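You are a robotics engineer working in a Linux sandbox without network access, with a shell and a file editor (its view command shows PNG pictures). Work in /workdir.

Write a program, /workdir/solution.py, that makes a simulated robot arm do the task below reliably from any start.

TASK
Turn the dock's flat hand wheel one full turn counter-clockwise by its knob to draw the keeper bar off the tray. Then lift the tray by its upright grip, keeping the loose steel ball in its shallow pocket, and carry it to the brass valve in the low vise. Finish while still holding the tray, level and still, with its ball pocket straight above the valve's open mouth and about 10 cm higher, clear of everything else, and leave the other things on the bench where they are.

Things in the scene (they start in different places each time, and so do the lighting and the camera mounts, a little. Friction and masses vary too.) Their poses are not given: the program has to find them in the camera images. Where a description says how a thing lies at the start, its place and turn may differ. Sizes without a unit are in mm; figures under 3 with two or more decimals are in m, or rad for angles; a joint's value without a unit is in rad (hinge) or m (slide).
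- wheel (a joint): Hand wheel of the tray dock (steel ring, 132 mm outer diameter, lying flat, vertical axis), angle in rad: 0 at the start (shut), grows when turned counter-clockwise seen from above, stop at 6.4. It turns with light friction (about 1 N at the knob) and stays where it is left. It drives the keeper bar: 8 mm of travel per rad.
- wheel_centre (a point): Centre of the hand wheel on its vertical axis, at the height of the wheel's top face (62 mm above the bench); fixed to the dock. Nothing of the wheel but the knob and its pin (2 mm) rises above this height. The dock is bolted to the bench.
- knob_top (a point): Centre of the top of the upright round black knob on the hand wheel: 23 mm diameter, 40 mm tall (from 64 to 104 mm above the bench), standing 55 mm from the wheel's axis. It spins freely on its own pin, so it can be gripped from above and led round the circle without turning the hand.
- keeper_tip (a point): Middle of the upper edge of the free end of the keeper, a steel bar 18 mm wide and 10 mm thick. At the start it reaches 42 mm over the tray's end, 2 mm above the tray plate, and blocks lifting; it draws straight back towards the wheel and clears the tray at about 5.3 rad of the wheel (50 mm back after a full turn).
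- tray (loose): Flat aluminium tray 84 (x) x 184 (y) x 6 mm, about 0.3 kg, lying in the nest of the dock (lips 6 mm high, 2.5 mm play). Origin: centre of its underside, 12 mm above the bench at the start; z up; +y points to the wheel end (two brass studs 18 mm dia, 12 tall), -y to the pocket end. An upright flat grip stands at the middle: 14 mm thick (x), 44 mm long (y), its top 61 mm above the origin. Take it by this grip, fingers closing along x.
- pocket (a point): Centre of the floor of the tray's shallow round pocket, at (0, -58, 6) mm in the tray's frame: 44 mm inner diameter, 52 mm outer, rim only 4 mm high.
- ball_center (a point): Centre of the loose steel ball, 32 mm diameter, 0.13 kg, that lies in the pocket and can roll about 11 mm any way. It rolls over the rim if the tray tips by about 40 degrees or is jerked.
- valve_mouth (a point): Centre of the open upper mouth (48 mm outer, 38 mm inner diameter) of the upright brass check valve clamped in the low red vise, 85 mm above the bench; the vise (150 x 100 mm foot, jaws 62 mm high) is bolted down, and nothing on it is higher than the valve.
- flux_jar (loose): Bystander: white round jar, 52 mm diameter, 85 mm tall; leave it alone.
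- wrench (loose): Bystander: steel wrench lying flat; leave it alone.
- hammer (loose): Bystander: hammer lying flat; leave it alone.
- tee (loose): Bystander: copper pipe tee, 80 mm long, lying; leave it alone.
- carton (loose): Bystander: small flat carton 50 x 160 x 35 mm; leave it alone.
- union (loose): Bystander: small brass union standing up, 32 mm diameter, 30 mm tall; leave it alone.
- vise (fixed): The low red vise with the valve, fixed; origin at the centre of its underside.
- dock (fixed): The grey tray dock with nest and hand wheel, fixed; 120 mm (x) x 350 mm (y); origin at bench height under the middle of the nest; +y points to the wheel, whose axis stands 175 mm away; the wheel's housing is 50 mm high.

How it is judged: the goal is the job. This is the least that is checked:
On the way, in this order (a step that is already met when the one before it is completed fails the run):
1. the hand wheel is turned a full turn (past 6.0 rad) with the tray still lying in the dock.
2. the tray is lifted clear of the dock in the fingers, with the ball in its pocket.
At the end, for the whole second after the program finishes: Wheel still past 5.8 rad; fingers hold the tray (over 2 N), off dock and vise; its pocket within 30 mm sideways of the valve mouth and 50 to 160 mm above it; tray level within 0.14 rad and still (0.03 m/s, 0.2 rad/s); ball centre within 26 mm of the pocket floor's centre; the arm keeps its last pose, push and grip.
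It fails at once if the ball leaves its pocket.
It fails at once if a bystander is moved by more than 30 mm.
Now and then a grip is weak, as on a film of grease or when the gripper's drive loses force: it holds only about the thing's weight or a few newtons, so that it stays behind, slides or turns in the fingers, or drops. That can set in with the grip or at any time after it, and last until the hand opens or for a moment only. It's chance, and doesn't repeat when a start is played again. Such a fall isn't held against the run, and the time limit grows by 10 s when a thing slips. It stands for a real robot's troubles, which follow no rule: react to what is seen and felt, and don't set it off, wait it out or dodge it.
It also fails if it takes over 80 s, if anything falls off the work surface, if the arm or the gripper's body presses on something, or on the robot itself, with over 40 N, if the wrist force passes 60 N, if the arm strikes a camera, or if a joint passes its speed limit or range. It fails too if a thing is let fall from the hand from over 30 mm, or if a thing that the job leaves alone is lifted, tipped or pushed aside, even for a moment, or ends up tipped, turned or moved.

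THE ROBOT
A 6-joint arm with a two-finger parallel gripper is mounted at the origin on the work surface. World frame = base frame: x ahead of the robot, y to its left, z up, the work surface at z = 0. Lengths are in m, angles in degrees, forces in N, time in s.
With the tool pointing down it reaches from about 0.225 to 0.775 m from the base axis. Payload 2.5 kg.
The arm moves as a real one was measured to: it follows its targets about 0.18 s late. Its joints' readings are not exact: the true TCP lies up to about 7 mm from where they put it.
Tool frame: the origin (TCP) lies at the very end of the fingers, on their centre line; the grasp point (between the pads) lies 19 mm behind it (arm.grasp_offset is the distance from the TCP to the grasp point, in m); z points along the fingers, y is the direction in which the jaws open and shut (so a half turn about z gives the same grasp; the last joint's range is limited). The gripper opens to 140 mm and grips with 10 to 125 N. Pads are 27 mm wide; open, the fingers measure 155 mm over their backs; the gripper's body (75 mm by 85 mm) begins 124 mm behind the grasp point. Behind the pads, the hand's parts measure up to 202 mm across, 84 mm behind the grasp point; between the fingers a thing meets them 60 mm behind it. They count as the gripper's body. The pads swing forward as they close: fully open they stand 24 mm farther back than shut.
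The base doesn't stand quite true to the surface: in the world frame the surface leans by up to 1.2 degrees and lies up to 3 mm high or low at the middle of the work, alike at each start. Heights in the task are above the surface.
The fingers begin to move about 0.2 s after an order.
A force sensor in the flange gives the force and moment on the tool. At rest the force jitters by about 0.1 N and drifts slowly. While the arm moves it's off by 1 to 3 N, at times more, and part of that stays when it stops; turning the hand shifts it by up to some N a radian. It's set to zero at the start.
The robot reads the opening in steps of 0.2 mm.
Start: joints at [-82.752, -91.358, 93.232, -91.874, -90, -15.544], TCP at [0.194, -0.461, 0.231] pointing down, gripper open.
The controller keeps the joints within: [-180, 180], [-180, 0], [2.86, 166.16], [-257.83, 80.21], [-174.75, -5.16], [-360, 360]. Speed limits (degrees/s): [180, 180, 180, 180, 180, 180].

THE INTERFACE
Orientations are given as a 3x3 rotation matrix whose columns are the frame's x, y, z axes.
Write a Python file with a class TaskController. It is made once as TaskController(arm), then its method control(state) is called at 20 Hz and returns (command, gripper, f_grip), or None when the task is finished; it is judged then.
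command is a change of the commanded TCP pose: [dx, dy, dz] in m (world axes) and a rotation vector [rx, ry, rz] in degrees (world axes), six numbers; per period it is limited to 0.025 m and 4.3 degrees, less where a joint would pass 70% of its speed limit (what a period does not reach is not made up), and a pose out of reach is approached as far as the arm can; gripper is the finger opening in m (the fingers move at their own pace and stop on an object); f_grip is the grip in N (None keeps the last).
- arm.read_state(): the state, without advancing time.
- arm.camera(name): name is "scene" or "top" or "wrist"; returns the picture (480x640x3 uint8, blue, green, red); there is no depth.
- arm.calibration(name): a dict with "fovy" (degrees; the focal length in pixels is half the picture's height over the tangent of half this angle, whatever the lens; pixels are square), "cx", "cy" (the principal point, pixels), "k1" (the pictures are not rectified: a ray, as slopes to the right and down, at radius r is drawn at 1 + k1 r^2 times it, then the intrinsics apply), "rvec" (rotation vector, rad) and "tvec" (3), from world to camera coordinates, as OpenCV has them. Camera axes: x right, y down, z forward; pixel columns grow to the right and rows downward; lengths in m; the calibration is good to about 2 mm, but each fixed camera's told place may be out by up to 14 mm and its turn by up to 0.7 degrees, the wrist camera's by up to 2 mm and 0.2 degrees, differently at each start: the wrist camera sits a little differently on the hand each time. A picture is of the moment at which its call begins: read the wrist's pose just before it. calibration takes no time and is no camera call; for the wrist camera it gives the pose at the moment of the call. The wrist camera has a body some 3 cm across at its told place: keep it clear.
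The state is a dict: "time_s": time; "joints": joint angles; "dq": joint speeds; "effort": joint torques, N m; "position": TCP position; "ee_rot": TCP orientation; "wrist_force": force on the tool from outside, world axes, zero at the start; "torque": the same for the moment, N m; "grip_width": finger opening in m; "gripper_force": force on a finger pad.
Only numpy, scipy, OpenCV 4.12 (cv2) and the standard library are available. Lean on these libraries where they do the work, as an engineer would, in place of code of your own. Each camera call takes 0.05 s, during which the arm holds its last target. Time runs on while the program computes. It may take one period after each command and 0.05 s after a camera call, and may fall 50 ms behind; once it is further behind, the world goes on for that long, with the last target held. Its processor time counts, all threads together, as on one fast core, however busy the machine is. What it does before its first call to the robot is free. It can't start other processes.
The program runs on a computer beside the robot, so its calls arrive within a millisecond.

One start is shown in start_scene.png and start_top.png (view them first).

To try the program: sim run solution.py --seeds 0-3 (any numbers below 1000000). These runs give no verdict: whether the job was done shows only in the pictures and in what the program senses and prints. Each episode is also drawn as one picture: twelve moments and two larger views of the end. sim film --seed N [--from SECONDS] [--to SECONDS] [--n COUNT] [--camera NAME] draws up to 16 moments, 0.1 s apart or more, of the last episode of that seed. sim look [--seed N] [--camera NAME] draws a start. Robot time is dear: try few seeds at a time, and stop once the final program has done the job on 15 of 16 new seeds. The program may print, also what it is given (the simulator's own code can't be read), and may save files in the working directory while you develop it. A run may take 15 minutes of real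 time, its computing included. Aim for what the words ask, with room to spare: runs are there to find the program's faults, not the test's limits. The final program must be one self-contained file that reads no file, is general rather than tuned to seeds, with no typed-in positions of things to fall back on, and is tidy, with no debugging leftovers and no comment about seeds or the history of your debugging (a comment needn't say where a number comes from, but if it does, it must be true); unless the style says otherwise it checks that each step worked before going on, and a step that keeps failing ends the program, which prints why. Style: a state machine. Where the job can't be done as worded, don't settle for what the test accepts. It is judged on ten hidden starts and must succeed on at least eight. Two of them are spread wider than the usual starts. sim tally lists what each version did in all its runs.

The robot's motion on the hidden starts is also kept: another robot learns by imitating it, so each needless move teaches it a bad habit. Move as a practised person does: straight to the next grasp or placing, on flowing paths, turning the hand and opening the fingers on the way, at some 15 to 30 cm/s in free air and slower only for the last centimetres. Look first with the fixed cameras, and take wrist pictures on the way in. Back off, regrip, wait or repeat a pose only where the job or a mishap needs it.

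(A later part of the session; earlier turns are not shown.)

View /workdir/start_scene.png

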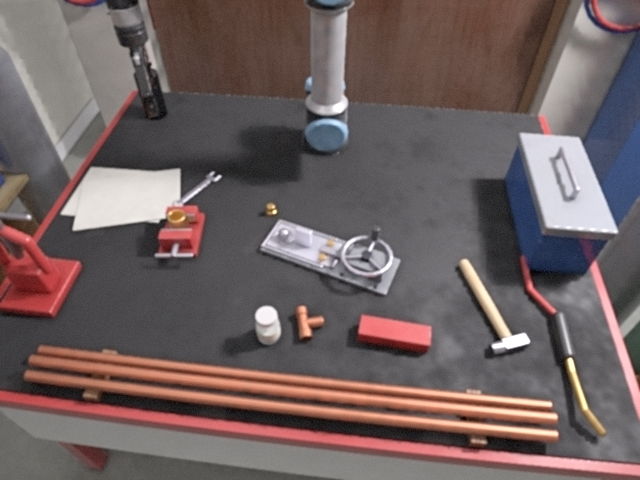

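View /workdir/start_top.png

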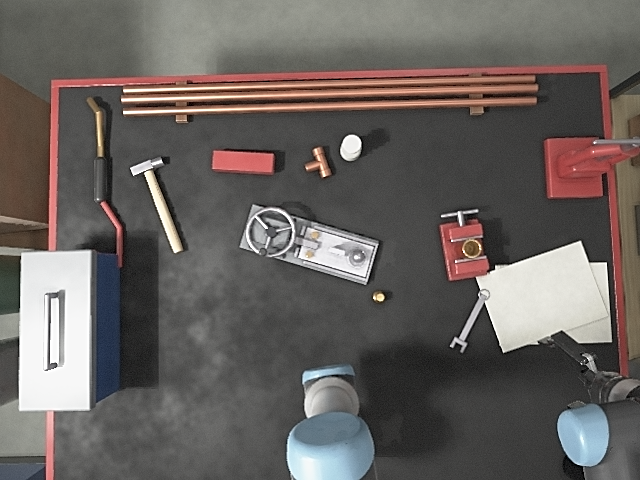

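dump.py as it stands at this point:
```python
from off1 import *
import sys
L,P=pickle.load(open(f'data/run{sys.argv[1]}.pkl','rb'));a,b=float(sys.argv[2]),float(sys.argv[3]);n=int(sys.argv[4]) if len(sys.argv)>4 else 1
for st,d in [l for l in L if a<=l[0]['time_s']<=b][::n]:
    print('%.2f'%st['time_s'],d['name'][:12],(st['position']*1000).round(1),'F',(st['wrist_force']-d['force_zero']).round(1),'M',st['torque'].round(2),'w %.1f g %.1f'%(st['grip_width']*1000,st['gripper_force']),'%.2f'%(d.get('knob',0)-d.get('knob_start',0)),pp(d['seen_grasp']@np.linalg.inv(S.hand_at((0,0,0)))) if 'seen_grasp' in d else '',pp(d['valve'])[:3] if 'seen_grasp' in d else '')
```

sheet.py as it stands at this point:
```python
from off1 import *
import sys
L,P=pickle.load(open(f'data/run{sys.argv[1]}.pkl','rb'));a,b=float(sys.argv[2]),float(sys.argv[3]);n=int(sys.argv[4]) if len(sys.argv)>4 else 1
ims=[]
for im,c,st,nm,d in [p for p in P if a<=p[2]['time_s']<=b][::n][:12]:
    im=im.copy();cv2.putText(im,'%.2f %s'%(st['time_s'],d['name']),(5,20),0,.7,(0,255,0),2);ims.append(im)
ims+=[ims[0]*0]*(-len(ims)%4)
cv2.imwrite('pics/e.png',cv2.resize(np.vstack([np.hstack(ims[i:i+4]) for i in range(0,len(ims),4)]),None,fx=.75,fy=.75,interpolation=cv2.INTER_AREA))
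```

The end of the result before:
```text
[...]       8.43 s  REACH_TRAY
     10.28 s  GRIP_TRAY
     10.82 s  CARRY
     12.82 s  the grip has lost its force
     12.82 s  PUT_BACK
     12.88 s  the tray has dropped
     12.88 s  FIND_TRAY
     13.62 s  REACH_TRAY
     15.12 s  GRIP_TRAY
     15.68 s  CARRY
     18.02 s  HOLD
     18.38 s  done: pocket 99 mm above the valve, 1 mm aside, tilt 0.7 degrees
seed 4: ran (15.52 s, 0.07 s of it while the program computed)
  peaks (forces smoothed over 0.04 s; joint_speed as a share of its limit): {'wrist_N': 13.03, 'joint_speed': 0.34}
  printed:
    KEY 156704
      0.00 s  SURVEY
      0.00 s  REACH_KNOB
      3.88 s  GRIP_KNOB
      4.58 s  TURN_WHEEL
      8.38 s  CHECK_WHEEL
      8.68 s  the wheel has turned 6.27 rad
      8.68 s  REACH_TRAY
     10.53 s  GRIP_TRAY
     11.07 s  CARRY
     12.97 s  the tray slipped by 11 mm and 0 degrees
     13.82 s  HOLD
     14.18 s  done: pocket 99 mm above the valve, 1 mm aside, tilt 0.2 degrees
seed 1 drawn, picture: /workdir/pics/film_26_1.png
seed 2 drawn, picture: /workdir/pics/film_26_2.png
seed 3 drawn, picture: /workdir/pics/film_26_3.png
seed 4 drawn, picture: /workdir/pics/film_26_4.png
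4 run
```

```bash
cd /workdir; python3 dump.py 1 4.4 5.4;python3 dump.py 1 6.4 9.2 2; python3 dump.py 2 11.3 14.3 2; python3 dump.py 3 11.8 15.8 2; python3 sheet.py 3 11.7 16
```

View /workdir/pics/e.png

```text
4.44 GRIP_KNOB [439.2 312.1  82.1] F [-1.4 -0.7  0.2] M [ 0.01 -0.04 -0.02] w 55.9 g 0.0 0.00  
4.49 GRIP_KNOB [439.2 312.2  81.8] F [-1.3 -0.4  0.1] M [-0.   -0.01 -0.02] w 55.9 g 0.0 0.00  
4.54 GRIP_KNOB [439.3 312.2  81.7] F [0. 0. 0.] M [ 0.   -0.01 -0.01] w 55.9 g 0.0 0.00  
4.59 GRIP_KNOB [439.2 312.2  81.6] F [ 0.1  0.1 -0.2] M [ 0.03  0.   -0.03] w 46.1 g 0.0 0.00  
4.64 GRIP_KNOB [439.3 312.2  81.6] F [ 0.1 -0.1  0.3] M [ 0.01 -0.02 -0.04] w 33.6 g 0.0 0.00  
4.69 GRIP_KNOB [439.3 312.2  81.5] F [-0.  -0.1  0.2] M [ 0.02 -0.03 -0.01] w 29.2 g 0.0 0.00  
4.74 GRIP_KNOB [439.  312.3  81.4] F [-3.9 -0.6  4.3] M [-0.2   1.48 -0.01] w 27.2 g 2.2 0.00  
4.79 GRIP_KNOB [438.4 312.4  81.5] F [-10.9  -1.   10.8] M [-0.46  3.69 -0.01] w 25.3 g 5.6 0.00  
4.84 GRIP_KNOB [437.9 312.5  81.6] F [-16.9  -2.   16.3] M [-0.73  5.86 -0.03] w 23.5 g 9.0 0.00  
4.89 GRIP_KNOB [437.5 312.5  81.6] F [-18.5  -2.5  17.3] M [-0.95  6.39 -0.05] w 22.3 g 14.4 0.00  
4.94 GRIP_KNOB [437.5 312.5  81.7] F [-16.5  -2.2  14.4] M [-0.79  5.79 -0.02] w 22.3 g 14.2 0.00  
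4.99 GRIP_KNOB [437.4 312.4  81.8] F [-14.8  -1.9  10.6] M [-0.51  4.95 -0.01] w 22.3 g 14.3 0.00  
5.04 GRIP_KNOB [437.3 312.4  81.8] F [-11.9  -0.5   6.4] M [-0.17  3.99 -0.03] w 22.3 g 14.4 0.00  
5.09 TURN_WHEEL [437.2 312.3  81.9] F [-9.2 -0.1  2.2] M [-0.03  3.03 -0.03] w 22.3 g 14.5 0.00  
5.14 TURN_WHEEL [437.  312.3  81.9] F [-6.3  0.1 -1.1] M [ 0.08  2.18 -0.02] w 22.3 g 14.6 -0.00  
5.19 TURN_WHEEL [437.  312.2  82. ] F [-4.4  0.6 -3.6] M [ 0.17  1.43 -0.03] w 22.1 g 14.7 -0.00  
5.24 TURN_WHEEL [437.  312.1  82. ] F [-2.8  1.2 -5.9] M [ 0.25  0.83 -0.02] w 22.1 g 14.7 -0.00  
5.29 TURN_WHEEL [437.  311.8  82.1] F [-1.7  1.2 -6.9] M [ 0.32  0.42 -0.02] w 22.1 g 14.8 0.00  
5.34 TURN_WHEEL [437.  311.5  82. ] F [-0.7  1.4 -7.7] M [ 0.37  0.14 -0.03] w 22.1 g 14.8 0.01  
5.39 TURN_WHEEL [437.  310.8  82. ] F [-0.4  1.6 -8.3] M [ 0.42 -0.04 -0.03] w 22.1 g 14.8 0.02  
6.44 TURN_WHEEL [507.3 264.6  81.2] F [-0.3 -0.7 -1.5] M [-0.33  0.11 -0.02] w 22.1 g 15.3 1.76  
6.54 TURN_WHEEL [517.5 268.8  81.4] F [-1.5  0.8  0.3] M [ 0.06  0.29 -0.01] w 22.1 g 15.4 1.96  
6.64 CHECK_WHEEL [526.8 274.8  81.4] F [1.1 0.6 0.3] M [ 0.13 -0.21 -0.  ] w 39.7 g 0.0 2.06  
6.74 CHECK_WHEEL [527.4 275.5  81.2] F [ 0.4 -0.3  0.3] M [ 0.05 -0.03 -0.02] w 40.0 g 0.0 2.06  
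6.84 CHECK_WHEEL [524.5 273.3  81.3] F [ 0.2  0.8 -0.8] M [-0.01  0.01 -0.03] w 40.0 g 0.0 2.06  
6.99 REACH_KNOB [522.8 272.   81.4] F [ 1.1  0.6 -0.1] M [ 0.02 -0.02 -0.  ] w 55.9 g 0.0 1.67  
7.09 REACH_KNOB [522.5 271.8  81.6] F [ 1.1  0.4 -0.3] M [ 0.01 -0.02 -0.  ] w 55.9 g 0.0 1.67  
7.24 REACH_KNOB [522.2 271.6  85.3] F [ 0.3 -0.1 -2.1] M [ 0.02 -0.04 -0.01] w 55.9 g 0.0 1.67  
7.34 REACH_KNOB [522.1 271.5  94.5] F [-0.3  0.1 -1.6] M [ 0.04 -0.05 -0.01] w 55.9 g 0.0 1.67  
7.49 REACH_KNOB [521.7 271.3 121.5] F [ 0.7 -0.1 -1. ] M [ 0.01 -0.04 -0.02] w 55.9 g 0.0 1.67  
7.59 REACH_KNOB [520.1 270.5 145.4] F [ 0.6  0.3 -0.3] M [ 0.08 -0.09 -0.02] w 55.9 g 0.0 2.08  
7.74 REACH_KNOB [513.5 267.5 160.1] F [-0.1 -0.6  4.1] M [-0.03  0.1  -0.02] w 55.9 g 0.0 2.08  
7.84 REACH_KNOB [513.3 267.1 148.2] F [-0.8  1.3  1.7] M [-0.01  0.06 -0.01] w 55.9 g 0.0 2.08  
7.99 REACH_KNOB [516.7 268.2 123.3] F [0.  0.6 2. ] M [-0.   -0.03  0.  ] w 55.9 g 0.0 2.08  
8.09 REACH_KNOB [518.8 269.  109.3] F [0.1 0.3 0.3] M [-0.   -0.01 -0.01] w 55.9 g 0.0 2.08  
8.24 REACH_KNOB [521.1 269.8  94.1] F [-0.3  0.7 -0.2] M [ 0.01 -0.03 -0.04] w 55.9 g 0.0 2.08  
8.34 REACH_KNOB [522.1 270.1  88.3] F [ 0.7 -0.5 -0. ] M [ 0.01 -0.03 -0.02] w 55.9 g 0.0 2.08  
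8.44 GRIP_KNOB [522.8 270.4  84.9] F [-0.   0.5 -0.2] M [ 0.03 -0.02 -0.02] w 55.9 g 0.0 2.08  
8.54 GRIP_KNOB [523.2 270.5  83.3] F [0.  0.5 0.2] M [ 0.01 -0.02 -0.01] w 55.9 g 0.0 2.08  
8.64 GRIP_KNOB [523.5 270.6  82.9] F [0. 0. 0.] M [ 0.01 -0.03 -0.02] w 55.9 g 0.0 2.08  
8.74 GRIP_KNOB [523.5 270.6  82.7] F [ 0.2 -0.1 -0.1] M [-0.01 -0.03 -0.02] w 33.6 g 0.0 2.08  
8.84 GRIP_KNOB [523.5 270.7  82.6] F [-0.7 -0.1  0.8] M [ 0.    0.28 -0.02] w 27.1 g 0.4 2.08  
8.94 GRIP_KNOB [523.6 270.7  82.6] F [ 0.2 -0.  -0.1] M [ 0.09 -0.13 -0.03] w 23.1 g 1.2 2.08  
9.04 TURN_WHEEL [523.6 270.7  82.7] F [-0.7  0.2  0.6] M [ 0.03  0.07 -0.03] w 22.1 g 15.2 2.08  
9.14 TURN_WHEEL [523.7 270.7  82.7] F [-0.8  0.1  1.1] M [-0.05  0.18 -0.02] w 22.1 g 15.2 2.08  
11.32 GRIP_TRAY [520.7 103.6  34.1] F [-1.4 -0.3  1.7] M [-0.05  0.26  0.02] w 14.3 g 4.6 6.29 [ 0. -9. 20.  0.  0.  0.] [ 451.9 -182.    85. ]
11.43 CARRY [520.9 103.6  34.3] F [-1.8 -0.2  3. ] M [-0.01  0.2   0.03] w 13.0 g 45.4 6.29 [ 0. -9. 20.  0.  0.  0.] [ 451.9 -182.    85. ]
11.53 CARRY [520.9 103.6  34.3] F [-0.9  0.1  1.5] M [-0.04 -0.01  0.03] w 13.0 g 45.3 6.29 [-0.5 -9.8 20.2  0.9  0.   0. ] [ 451.9 -182.    85. ]
11.68 CARRY [520.7 103.6  34.8] F [-0.6 -0.1 -0.8] M [-0.03 -0.04  0.02] w 14.4 g 0.0 6.29 [-0.5 -9.8 20.2  0.9  0.   0. ] [ 451.9 -182.    85. ]
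11.78 CARRY [520.7 103.6  36.8] F [ 0.2  0.6 -0.4] M [-0.04 -0.01  0.02] w 14.4 g 0.0 6.29 [-0.5 -9.8 20.2  0.9  0.   0. ] [ 451.9 -182.    85. ]
11.88 PUT_BACK [520.7 103.6  39.1] F [-0.   0.3 -0.8] M [-0.06  0.05  0.01] w 14.4 g 0.1 6.29 [-0.5 -9.8 20.2  0.9  0.   0. ] [ 451.9 -182.    85. ]
11.97 PUT_BACK [520.7 103.6  40.7] F [ 0.1  0.4 -0.7] M [-0.07  0.05  0.03] w 14.4 g 0.2 6.29 [-0.5 -9.8 20.2  0.9  0.   0. ] [ 451.9 -182.    85. ]
12.12 PUT_BACK [520.7 103.6  41.4] F [ 0.2  0.2 -1.2] M [-0.04 -0.03  0.02] w 14.4 g 0.0 6.29 [-0.5 -9.8 26.9  1.1  0.   0.1] [ 451.9 -182.    85. ]
12.22 PUT_BACK [520.6 103.6  41.3] F [ 0.4  0.2 -1.3] M [-0.02 -0.05  0.  ] w 14.4 g 0.0 6.29 [-0.5 -9.8 26.9  1.1  0.   0.1] [ 451.9 -182.    85. ]
12.38 PUT_BACK [520.6 103.3  41.1] F [ 0.8  1.3 -0.6] M [ 0.21 -0.22 -0.  ] w 14.4 g 0.4 6.29 [-0.7 -9.7 26.9  0.8  0.   0.1] [ 451.9 -182.    85. ]
12.47 PUT_BACK [520.5 103.2  41. ] F [ 0.5  1.1 -0.8] M [ 0.26 -0.25 -0.01] w 14.4 g 0.4 6.29 [-0.7 -9.7 26.9  0.8  0.   0.1] [ 451.9 -182.    85. ]
12.62 PUT_BACK [520.3 102.9  41.1] F [ 0.5  0.7 -1.6] M [ 0.09 -0.28  0.01] w 14.4 g 0.4 6.29 [ -0.7 -10.1  26.8   1.5   0.    0.2] [ 451.9 -182.    85. ]
12.72 PUT_BACK [520.3 102.8  41.2] F [ 1.1  0.6 -1.5] M [ 0.07 -0.29 -0.02] w 14.4 g 0.4 6.29 [ -0.7 -10.1  26.8   1.5   0.    0.2] [ 451.9 -182.    85. ]
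12.88 PUT_BACK [520.3 102.6  41.4] F [ 0.2  1.1 -1.4] M [ 0.12 -0.27 -0.  ] w 14.4 g 0.4 6.29 [ -0.6 -10.3  27.2   1.7   0.    0.2] [ 451.9 -182.    85. ]
12.97 PUT_BACK [520.3 102.5  41.6] F [ 0.2  1.  -1.5] M [ 0.09 -0.27 -0.03] w 14.4 g 0.4 6.29 [ -0.6 -10.3  27.2   1.7   0.    0.2] [ 451.9 -182.    85. ]
13.07 RELEASE_TRAY [520.3 102.4  41.7] F [ 0.7  0.7 -1.3] M [ 0.07 -0.27 -0.02] w 14.4 g 0.4 6.29 [ -0.6 -10.3  27.2   1.7   0.    0.2] [ 451.9 -182.    85. ]
13.18 RELEASE_TRAY [520.3 102.3  41.9] F [ 0.4  0.7 -1.4] M [ 0.04 -0.26 -0.01] w 14.4 g 0.3 6.29 [ -0.6 -10.3  27.2   1.7   0.    0.2] [ 451.9 -182.    85. ]
13.28 RELEASE_TRAY [520.4 102.2  41.9] F [ 0.5  1.2 -1.4] M [ 0.01 -0.3  -0.01] w 14.4 g 0.4 6.29 [ -0.6 -10.3  27.2   1.7   0.    0.2] [ 451.9 -182.    85. ]
13.38 RELEASE_TRAY [520.3 102.2  41.9] F [-0.1  0.5 -1. ] M [-0.11 -0.04  0.01] w 36.9 g 0.0 6.29 [ -0.6 -10.3  27.2   1.7   0.    0.2] [ 451.9 -182.    85. ]
13.53 REACH_TRAY [520.3 102.1  42. ] F [-0.2  0.3 -0.7] M [-0.08 -0.06  0.03] w 55.9 g 0.0 6.29 [ -0.6 -10.3  27.2   1.7   0.    0.2] [ 451.9 -182.    85. ]
13.62 REACH_TRAY [520.3 102.2  41.9] F [-0.2  0.3 -0.7] M [-0.11 -0.05  0.  ] w 55.9 g 0.0 6.29 [ -0.6 -10.3  27.2   1.7   0.    0.2] [ 451.9 -182.    85. ]
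13.78 REACH_TRAY [520.4 102.3  41. ] F [ 0.5  0.3 -0.5] M [-0.11 -0.05  0.01] w 55.9 g 0.0 6.29 [ -0.6 -10.3  27.2   1.7   0.    0.2] [ 451.9 -182.    85. ]
13.88 REACH_TRAY [520.4 102.7  39.3] F [-0.2  0.5 -0.8] M [-0.08 -0.04  0.01] w 55.9 g 0.0 6.29 [ -0.6 -10.3  27.2   1.7   0.    0.2] [ 451.9 -182.    85. ]
14.03 REACH_TRAY [520.4 103.5  36.7] F [-0.6  0.4 -0.6] M [-0.01 -0.03  0.01] w 55.9 g 0.0 6.29 [ -0.6 -10.3  27.2   1.7   0.    0.2] [ 451.9 -182.    85. ]
14.12 REACH_TRAY [520.4 103.8  35.6] F [-0.   0.3 -0.7] M [-0.03 -0.03  0.01] w 55.9 g 0.0 6.29 [ -0.6 -10.3  27.2   1.7   0.    0.2] [ 451.9 -182.    85. ]
14.22 GRIP_TRAY [520.4 103.9  35. ] F [ 0.1  0.3 -0.3] M [-0.02 -0.06 -0.  ] w 55.9 g 0.0 6.29 [ 0. -9. 20.  0.  0.  0.] [ 451.9 -182.    85. ]
11.82 CARRY [576.2 -98.5 104. ] F [ 1.2  0.2 -4.3] M [-0.06 -0.13 -0.01] w 12.8 g 44.1 6.32 [-0.7 -9.3 22.6 -0.4 -0.  -0.2] [ 504.7 -299.7   85. ]
11.93 CARRY [ 574.1 -102.3  122. ] F [ 1.7  1.3 -4.2] M [ 0.07 -0.06 -0.01] w 12.8 g 44.0 6.32 [-0.7 -9.3 22.6 -0.4 -0.  -0.2] [ 504.7 -299.7   85. ]
12.07 CARRY [ 568.3 -114.5  150.5] F [ 1.8 -0.3 -3.5] M [ 0.06 -0.2   0.  ] w 12.8 g 44.1 6.32 [-0.  -9.2 18.1  0.6  0.  -0. ] [ 504.7 -299.7   85. ]
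12.18 CARRY [ 562.6 -125.7  165.5] F [1.3 0.7 1.3] M [ 0.06 -0.06  0.02] w 18.0 g 0.0 6.32 [-0.  -9.2 18.1  0.6  0.  -0. ] [ 504.7 -299.7   85. ]
12.32 CARRY [ 550.6 -149.3  182.3] F [1.3 0.  1.1] M [-0.11  0.01  0.02] w 18.0 g 0.0 6.32 [-0.  -9.2 18.1  0.6  0.  -0. ] [ 504.7 -299.7   85. ]
12.43 CARRY [ 542.5 -165.   188.8] F [ 1.3  0.5 -0.6] M [ 0.03 -0.02  0.  ] w 18.0 g 0.0 6.32 [-0.  -9.2 18.1  0.6  0.  -0. ] [ 504.7 -299.7   85. ]
12.57 CARRY [ 529.8 -189.7  194.6] F [ 1.   0.  -0.2] M [-0.11  0.03  0.01] w 18.0 g 0.0 6.32 [-0.  -9.2 18.1  0.6  0.  -0. ] [ 504.7 -299.7   85. ]
12.68 CARRY [ 522.6 -203.5  196.6] F [1.2 0.9 0.2] M [-0.03 -0.01 -0.  ] w 0.3 g 0.0 6.32 [-0.  -9.2 18.1  0.6  0.  -0. ] [ 504.7 -299.7   85. ]
12.78 CARRY [ 516.3 -215.5  197.7] F [ 0.9  0.1 -0. ] M [-0.06  0.03  0.  ] w 0.0 g 0.0 6.32 [-0.  -9.2 18.1  0.6  0.  -0. ] [ 504.7 -299.7   85. ]
12.88 FIND_TRAY [ 512.1 -223.6  198.4] F [ 0.3 -0.5 -0.2] M [-0.13  0.05  0.  ] w 0.0 g 0.0 6.32 [-0.  -9.2 18.1  0.6  0.  -0. ] [ 504.7 -299.7   85. ]
12.97 FIND_TRAY [ 512.  -223.9  198.4] F [ 1.4  0.4 -0.5] M [-0.03 -0.02  0.  ] w 0.0 g 0.0 6.32 [-0.  -9.2 18.1  0.6  0.  -0. ] [ 504.7 -299.7   85. ]
13.07 FIND_TRAY [ 513.1 -221.6  197.6] F [ 0.6 -0.6  0.3] M [-0.01 -0.05 -0.02] w 0.0 g 0.0 6.32 [-0.  -9.2 18.1  0.6  0.  -0. ] [ 504.7 -299.7   85. ]
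13.18 FIND_TRAY [ 513.1 -217.9  194.9] F [ 1.4 -0.9 -0. ] M [-0.11 -0.05  0.01] w 22.3 g 0.0 6.32 [-0.  -9.2 18.1  0.6  0.  -0. ] [ 504.7 -299.7   85. ]
13.28 FIND_TRAY [ 511.7 -209.1  192.3] F [ 0.5 -2.4 -0.1] M [-0.08 -0.03  0.01] w 47.4 g 0.0 6.32 [-0.  -9.2 18.1  0.6  0.  -0. ] [ 504.7 -299.7   85. ]
13.38 FIND_TRAY [ 509.5 -196.8  190.9] F [ 2.2 -0.8  1.5] M [ 0.03 -0.01  0.01] w 72.3 g 0.0 6.32 [-0.  -9.2 18.1  0.6  0.  -0. ] [ 504.7 -299.7   85. ]
13.47 FIND_TRAY [ 507.5 -185.8  190.4] F [1.4 0.  0.3] M [0.08 0.01 0.  ] w 97.4 g 0.0 6.32 [-0.  -9.2 18.1  0.6  0.  -0. ] [ 504.7 -299.7   85. ]
13.57 FIND_TRAY [ 506.1 -178.9  190.3] F [ 0.3  0.2 -0.9] M [0.07 0.01 0.03] w 122.3 g 0.0 6.32 [-0.  -9.2 18.1  0.6  0.  -0. ] [ 504.7 -299.7   85. ]
13.72 REACH_TRAY [ 505.3 -175.1  190.1] F [ 0.6 -0.1 -0.2] M [ 0.02 -0.01 -0.  ] w 140.1 g 0.0 6.32 [-0.  -9.2 18.1  0.6  0.  -0. ] [ 504.7 -299.7   85. ]
13.82 REACH_TRAY [ 505.2 -174.4  189.9] F [ 0.7 -0.9  0.6] M [-0.01 -0.02  0.  ] w 140.1 g 0.0 6.32 [-0.  -9.2 18.1  0.6  0.  -0. ] [ 504.7 -299.7   85. ]
13.97 REACH_TRAY [ 506.3 -173.3  186.5] F [-0.4 -0.2  0.1] M [-0.06  0.05 -0.01] w 117.8 g 0.0 6.32 [-0.  -9.2 18.1  0.6  0.  -0. ] [ 504.7 -299.7   85. ]
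14.07 REACH_TRAY [ 511.2 -169.4  180. ] F [-2.2 -0.2  1.5] M [-0.08  0.11 -0.  ] w 92.7 g 0.0 6.32 [-0.  -9.2 18.1  0.6  0.  -0. ] [ 504.7 -299.7   85. ]
14.22 REACH_TRAY [ 526.2 -157.3  162.3] F [ 0.2 -1.6  1.6] M [-0.05  0.03 -0.01] w 57.1 g 0.0 6.32 [-0.  -9.2 18.1  0.6  0.  -0. ] [ 504.7 -299.7   85. ]
14.32 REACH_TRAY [ 537.3 -148.4  144.2] F [1.1 0.4 1. ] M [ 0.03 -0.05  0.01] w 55.9 g 0.0 6.32 [-0.  -9.2 18.1  0.6  0.  -0. ] [ 504.7 -299.7   85. ]
14.47 REACH_TRAY [ 549.  -138.5  112.6] F [1.  0.2 0.7] M [ 0.02 -0.04 -0.  ] w 55.9 g 0.0 6.32 [-0.  -9.2 18.1  0.6  0.  -0. ] [ 504.7 -299.7   85. ]
14.57 REACH_TRAY [ 553.5 -134.7   93. ] F [ 0.7 -0.5  0.2] M [ 0.02 -0.03  0.  ] w 55.9 g 0.0 6.32 [-0.  -9.2 18.1  0.6  0.  -0. ] [ 504.7 -299.7   85. ]
14.72 REACH_TRAY [ 556.7 -131.7   68.4] F [0.1 0.2 0.9] M [ 0.02 -0.04 -0.01] w 55.9 g 0.0 6.32 [-0.  -9.2 18.1  0.6  0.  -0. ] [ 504.7 -299.7   85. ]
14.82 REACH_TRAY [ 557.7 -130.9   56.7] F [0.6 0.  0.4] M [-0.02 -0.04 -0.  ] w 55.9 g 0.0 6.32 [-0.  -9.2 18.1  0.6  0.  -0. ] [ 504.7 -299.7   85. ]
14.97 REACH_TRAY [ 558.3 -130.5   45.5] F [0.3 0.3 0.2] M [-0.03 -0.03  0.01] w 55.9 g 0.0 6.32 [-0.  -9.2 18.1  0.6  0.  -0. ] [ 504.7 -299.7   85. ]
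15.07 REACH_TRAY [ 558.5 -130.3   41.7] F [ 0.5 -0.9  0.2] M [-0.02 -0.03  0.  ] w 55.9 g 0.0 6.32 [-0.  -9.2 18.1  0.6  0.  -0. ] [ 504.7 -299.7   85. ]
15.18 GRIP_TRAY [ 558.7 -130.1   39.8] F [1.2 0.  0.7] M [-0.04 -0.03  0.01] w 55.9 g 0.0 6.32 [ 0. -9. 20.  0.  0.  0.] [ 504.7 -299.7   85. ]
15.28 GRIP_TRAY [ 558.7 -130.1   39.1] F [0.6 0.  0.7] M [-0.01 -0.04 -0.01] w 55.9 g 0.0 6.32 [ 0. -9. 20.  0.  0.  0.] [ 504.7 -299.7   85. ]
15.38 GRIP_TRAY [ 558.8 -130.    38.8] F [ 0.4  0.  -0.2] M [-0.05 -0.03  0.01] w 46.1 g 0.0 6.32 [ 0. -9. 20.  0.  0.  0.] [ 504.7 -299.7   85. ]
15.47 GRIP_TRAY [ 558.8 -130.1   38.7] F [ 0.1 -0.2 -0.2] M [-0.02 -0.02  0.01] w 21.8 g 0.0 6.32 [ 0. -9. 20.  0.  0.  0.] [ 504.7 -299.7   85. ]
15.57 GRIP_TRAY [ 558.8 -130.1   38.7] F [ 0.3 -0.3 -0.5] M [-0.03 -0.04 -0.  ] w 16.1 g 0.0 6.32 [ 0. -9. 20.  0.  0.  0.] [ 504.7 -299.7   85. ]
15.68 CARRY [ 558.9 -130.1   38.8] F [0.  0.3 0.9] M [0.02 0.02 0.03] w 13.1 g 31.6 6.32 [ 0. -9. 20.  0.  0.  0.] [ 504.7 -299.7   85. ]
15.78 CARRY [ 558.9 -130.1   38.8] F [0.  0.3 1.6] M [0.03 0.04 0.01] w 12.8 g 44.2 6.32 [ 0. -9. 20.  0.  0.  0.] [ 504.7 -299.7   85. ]
```

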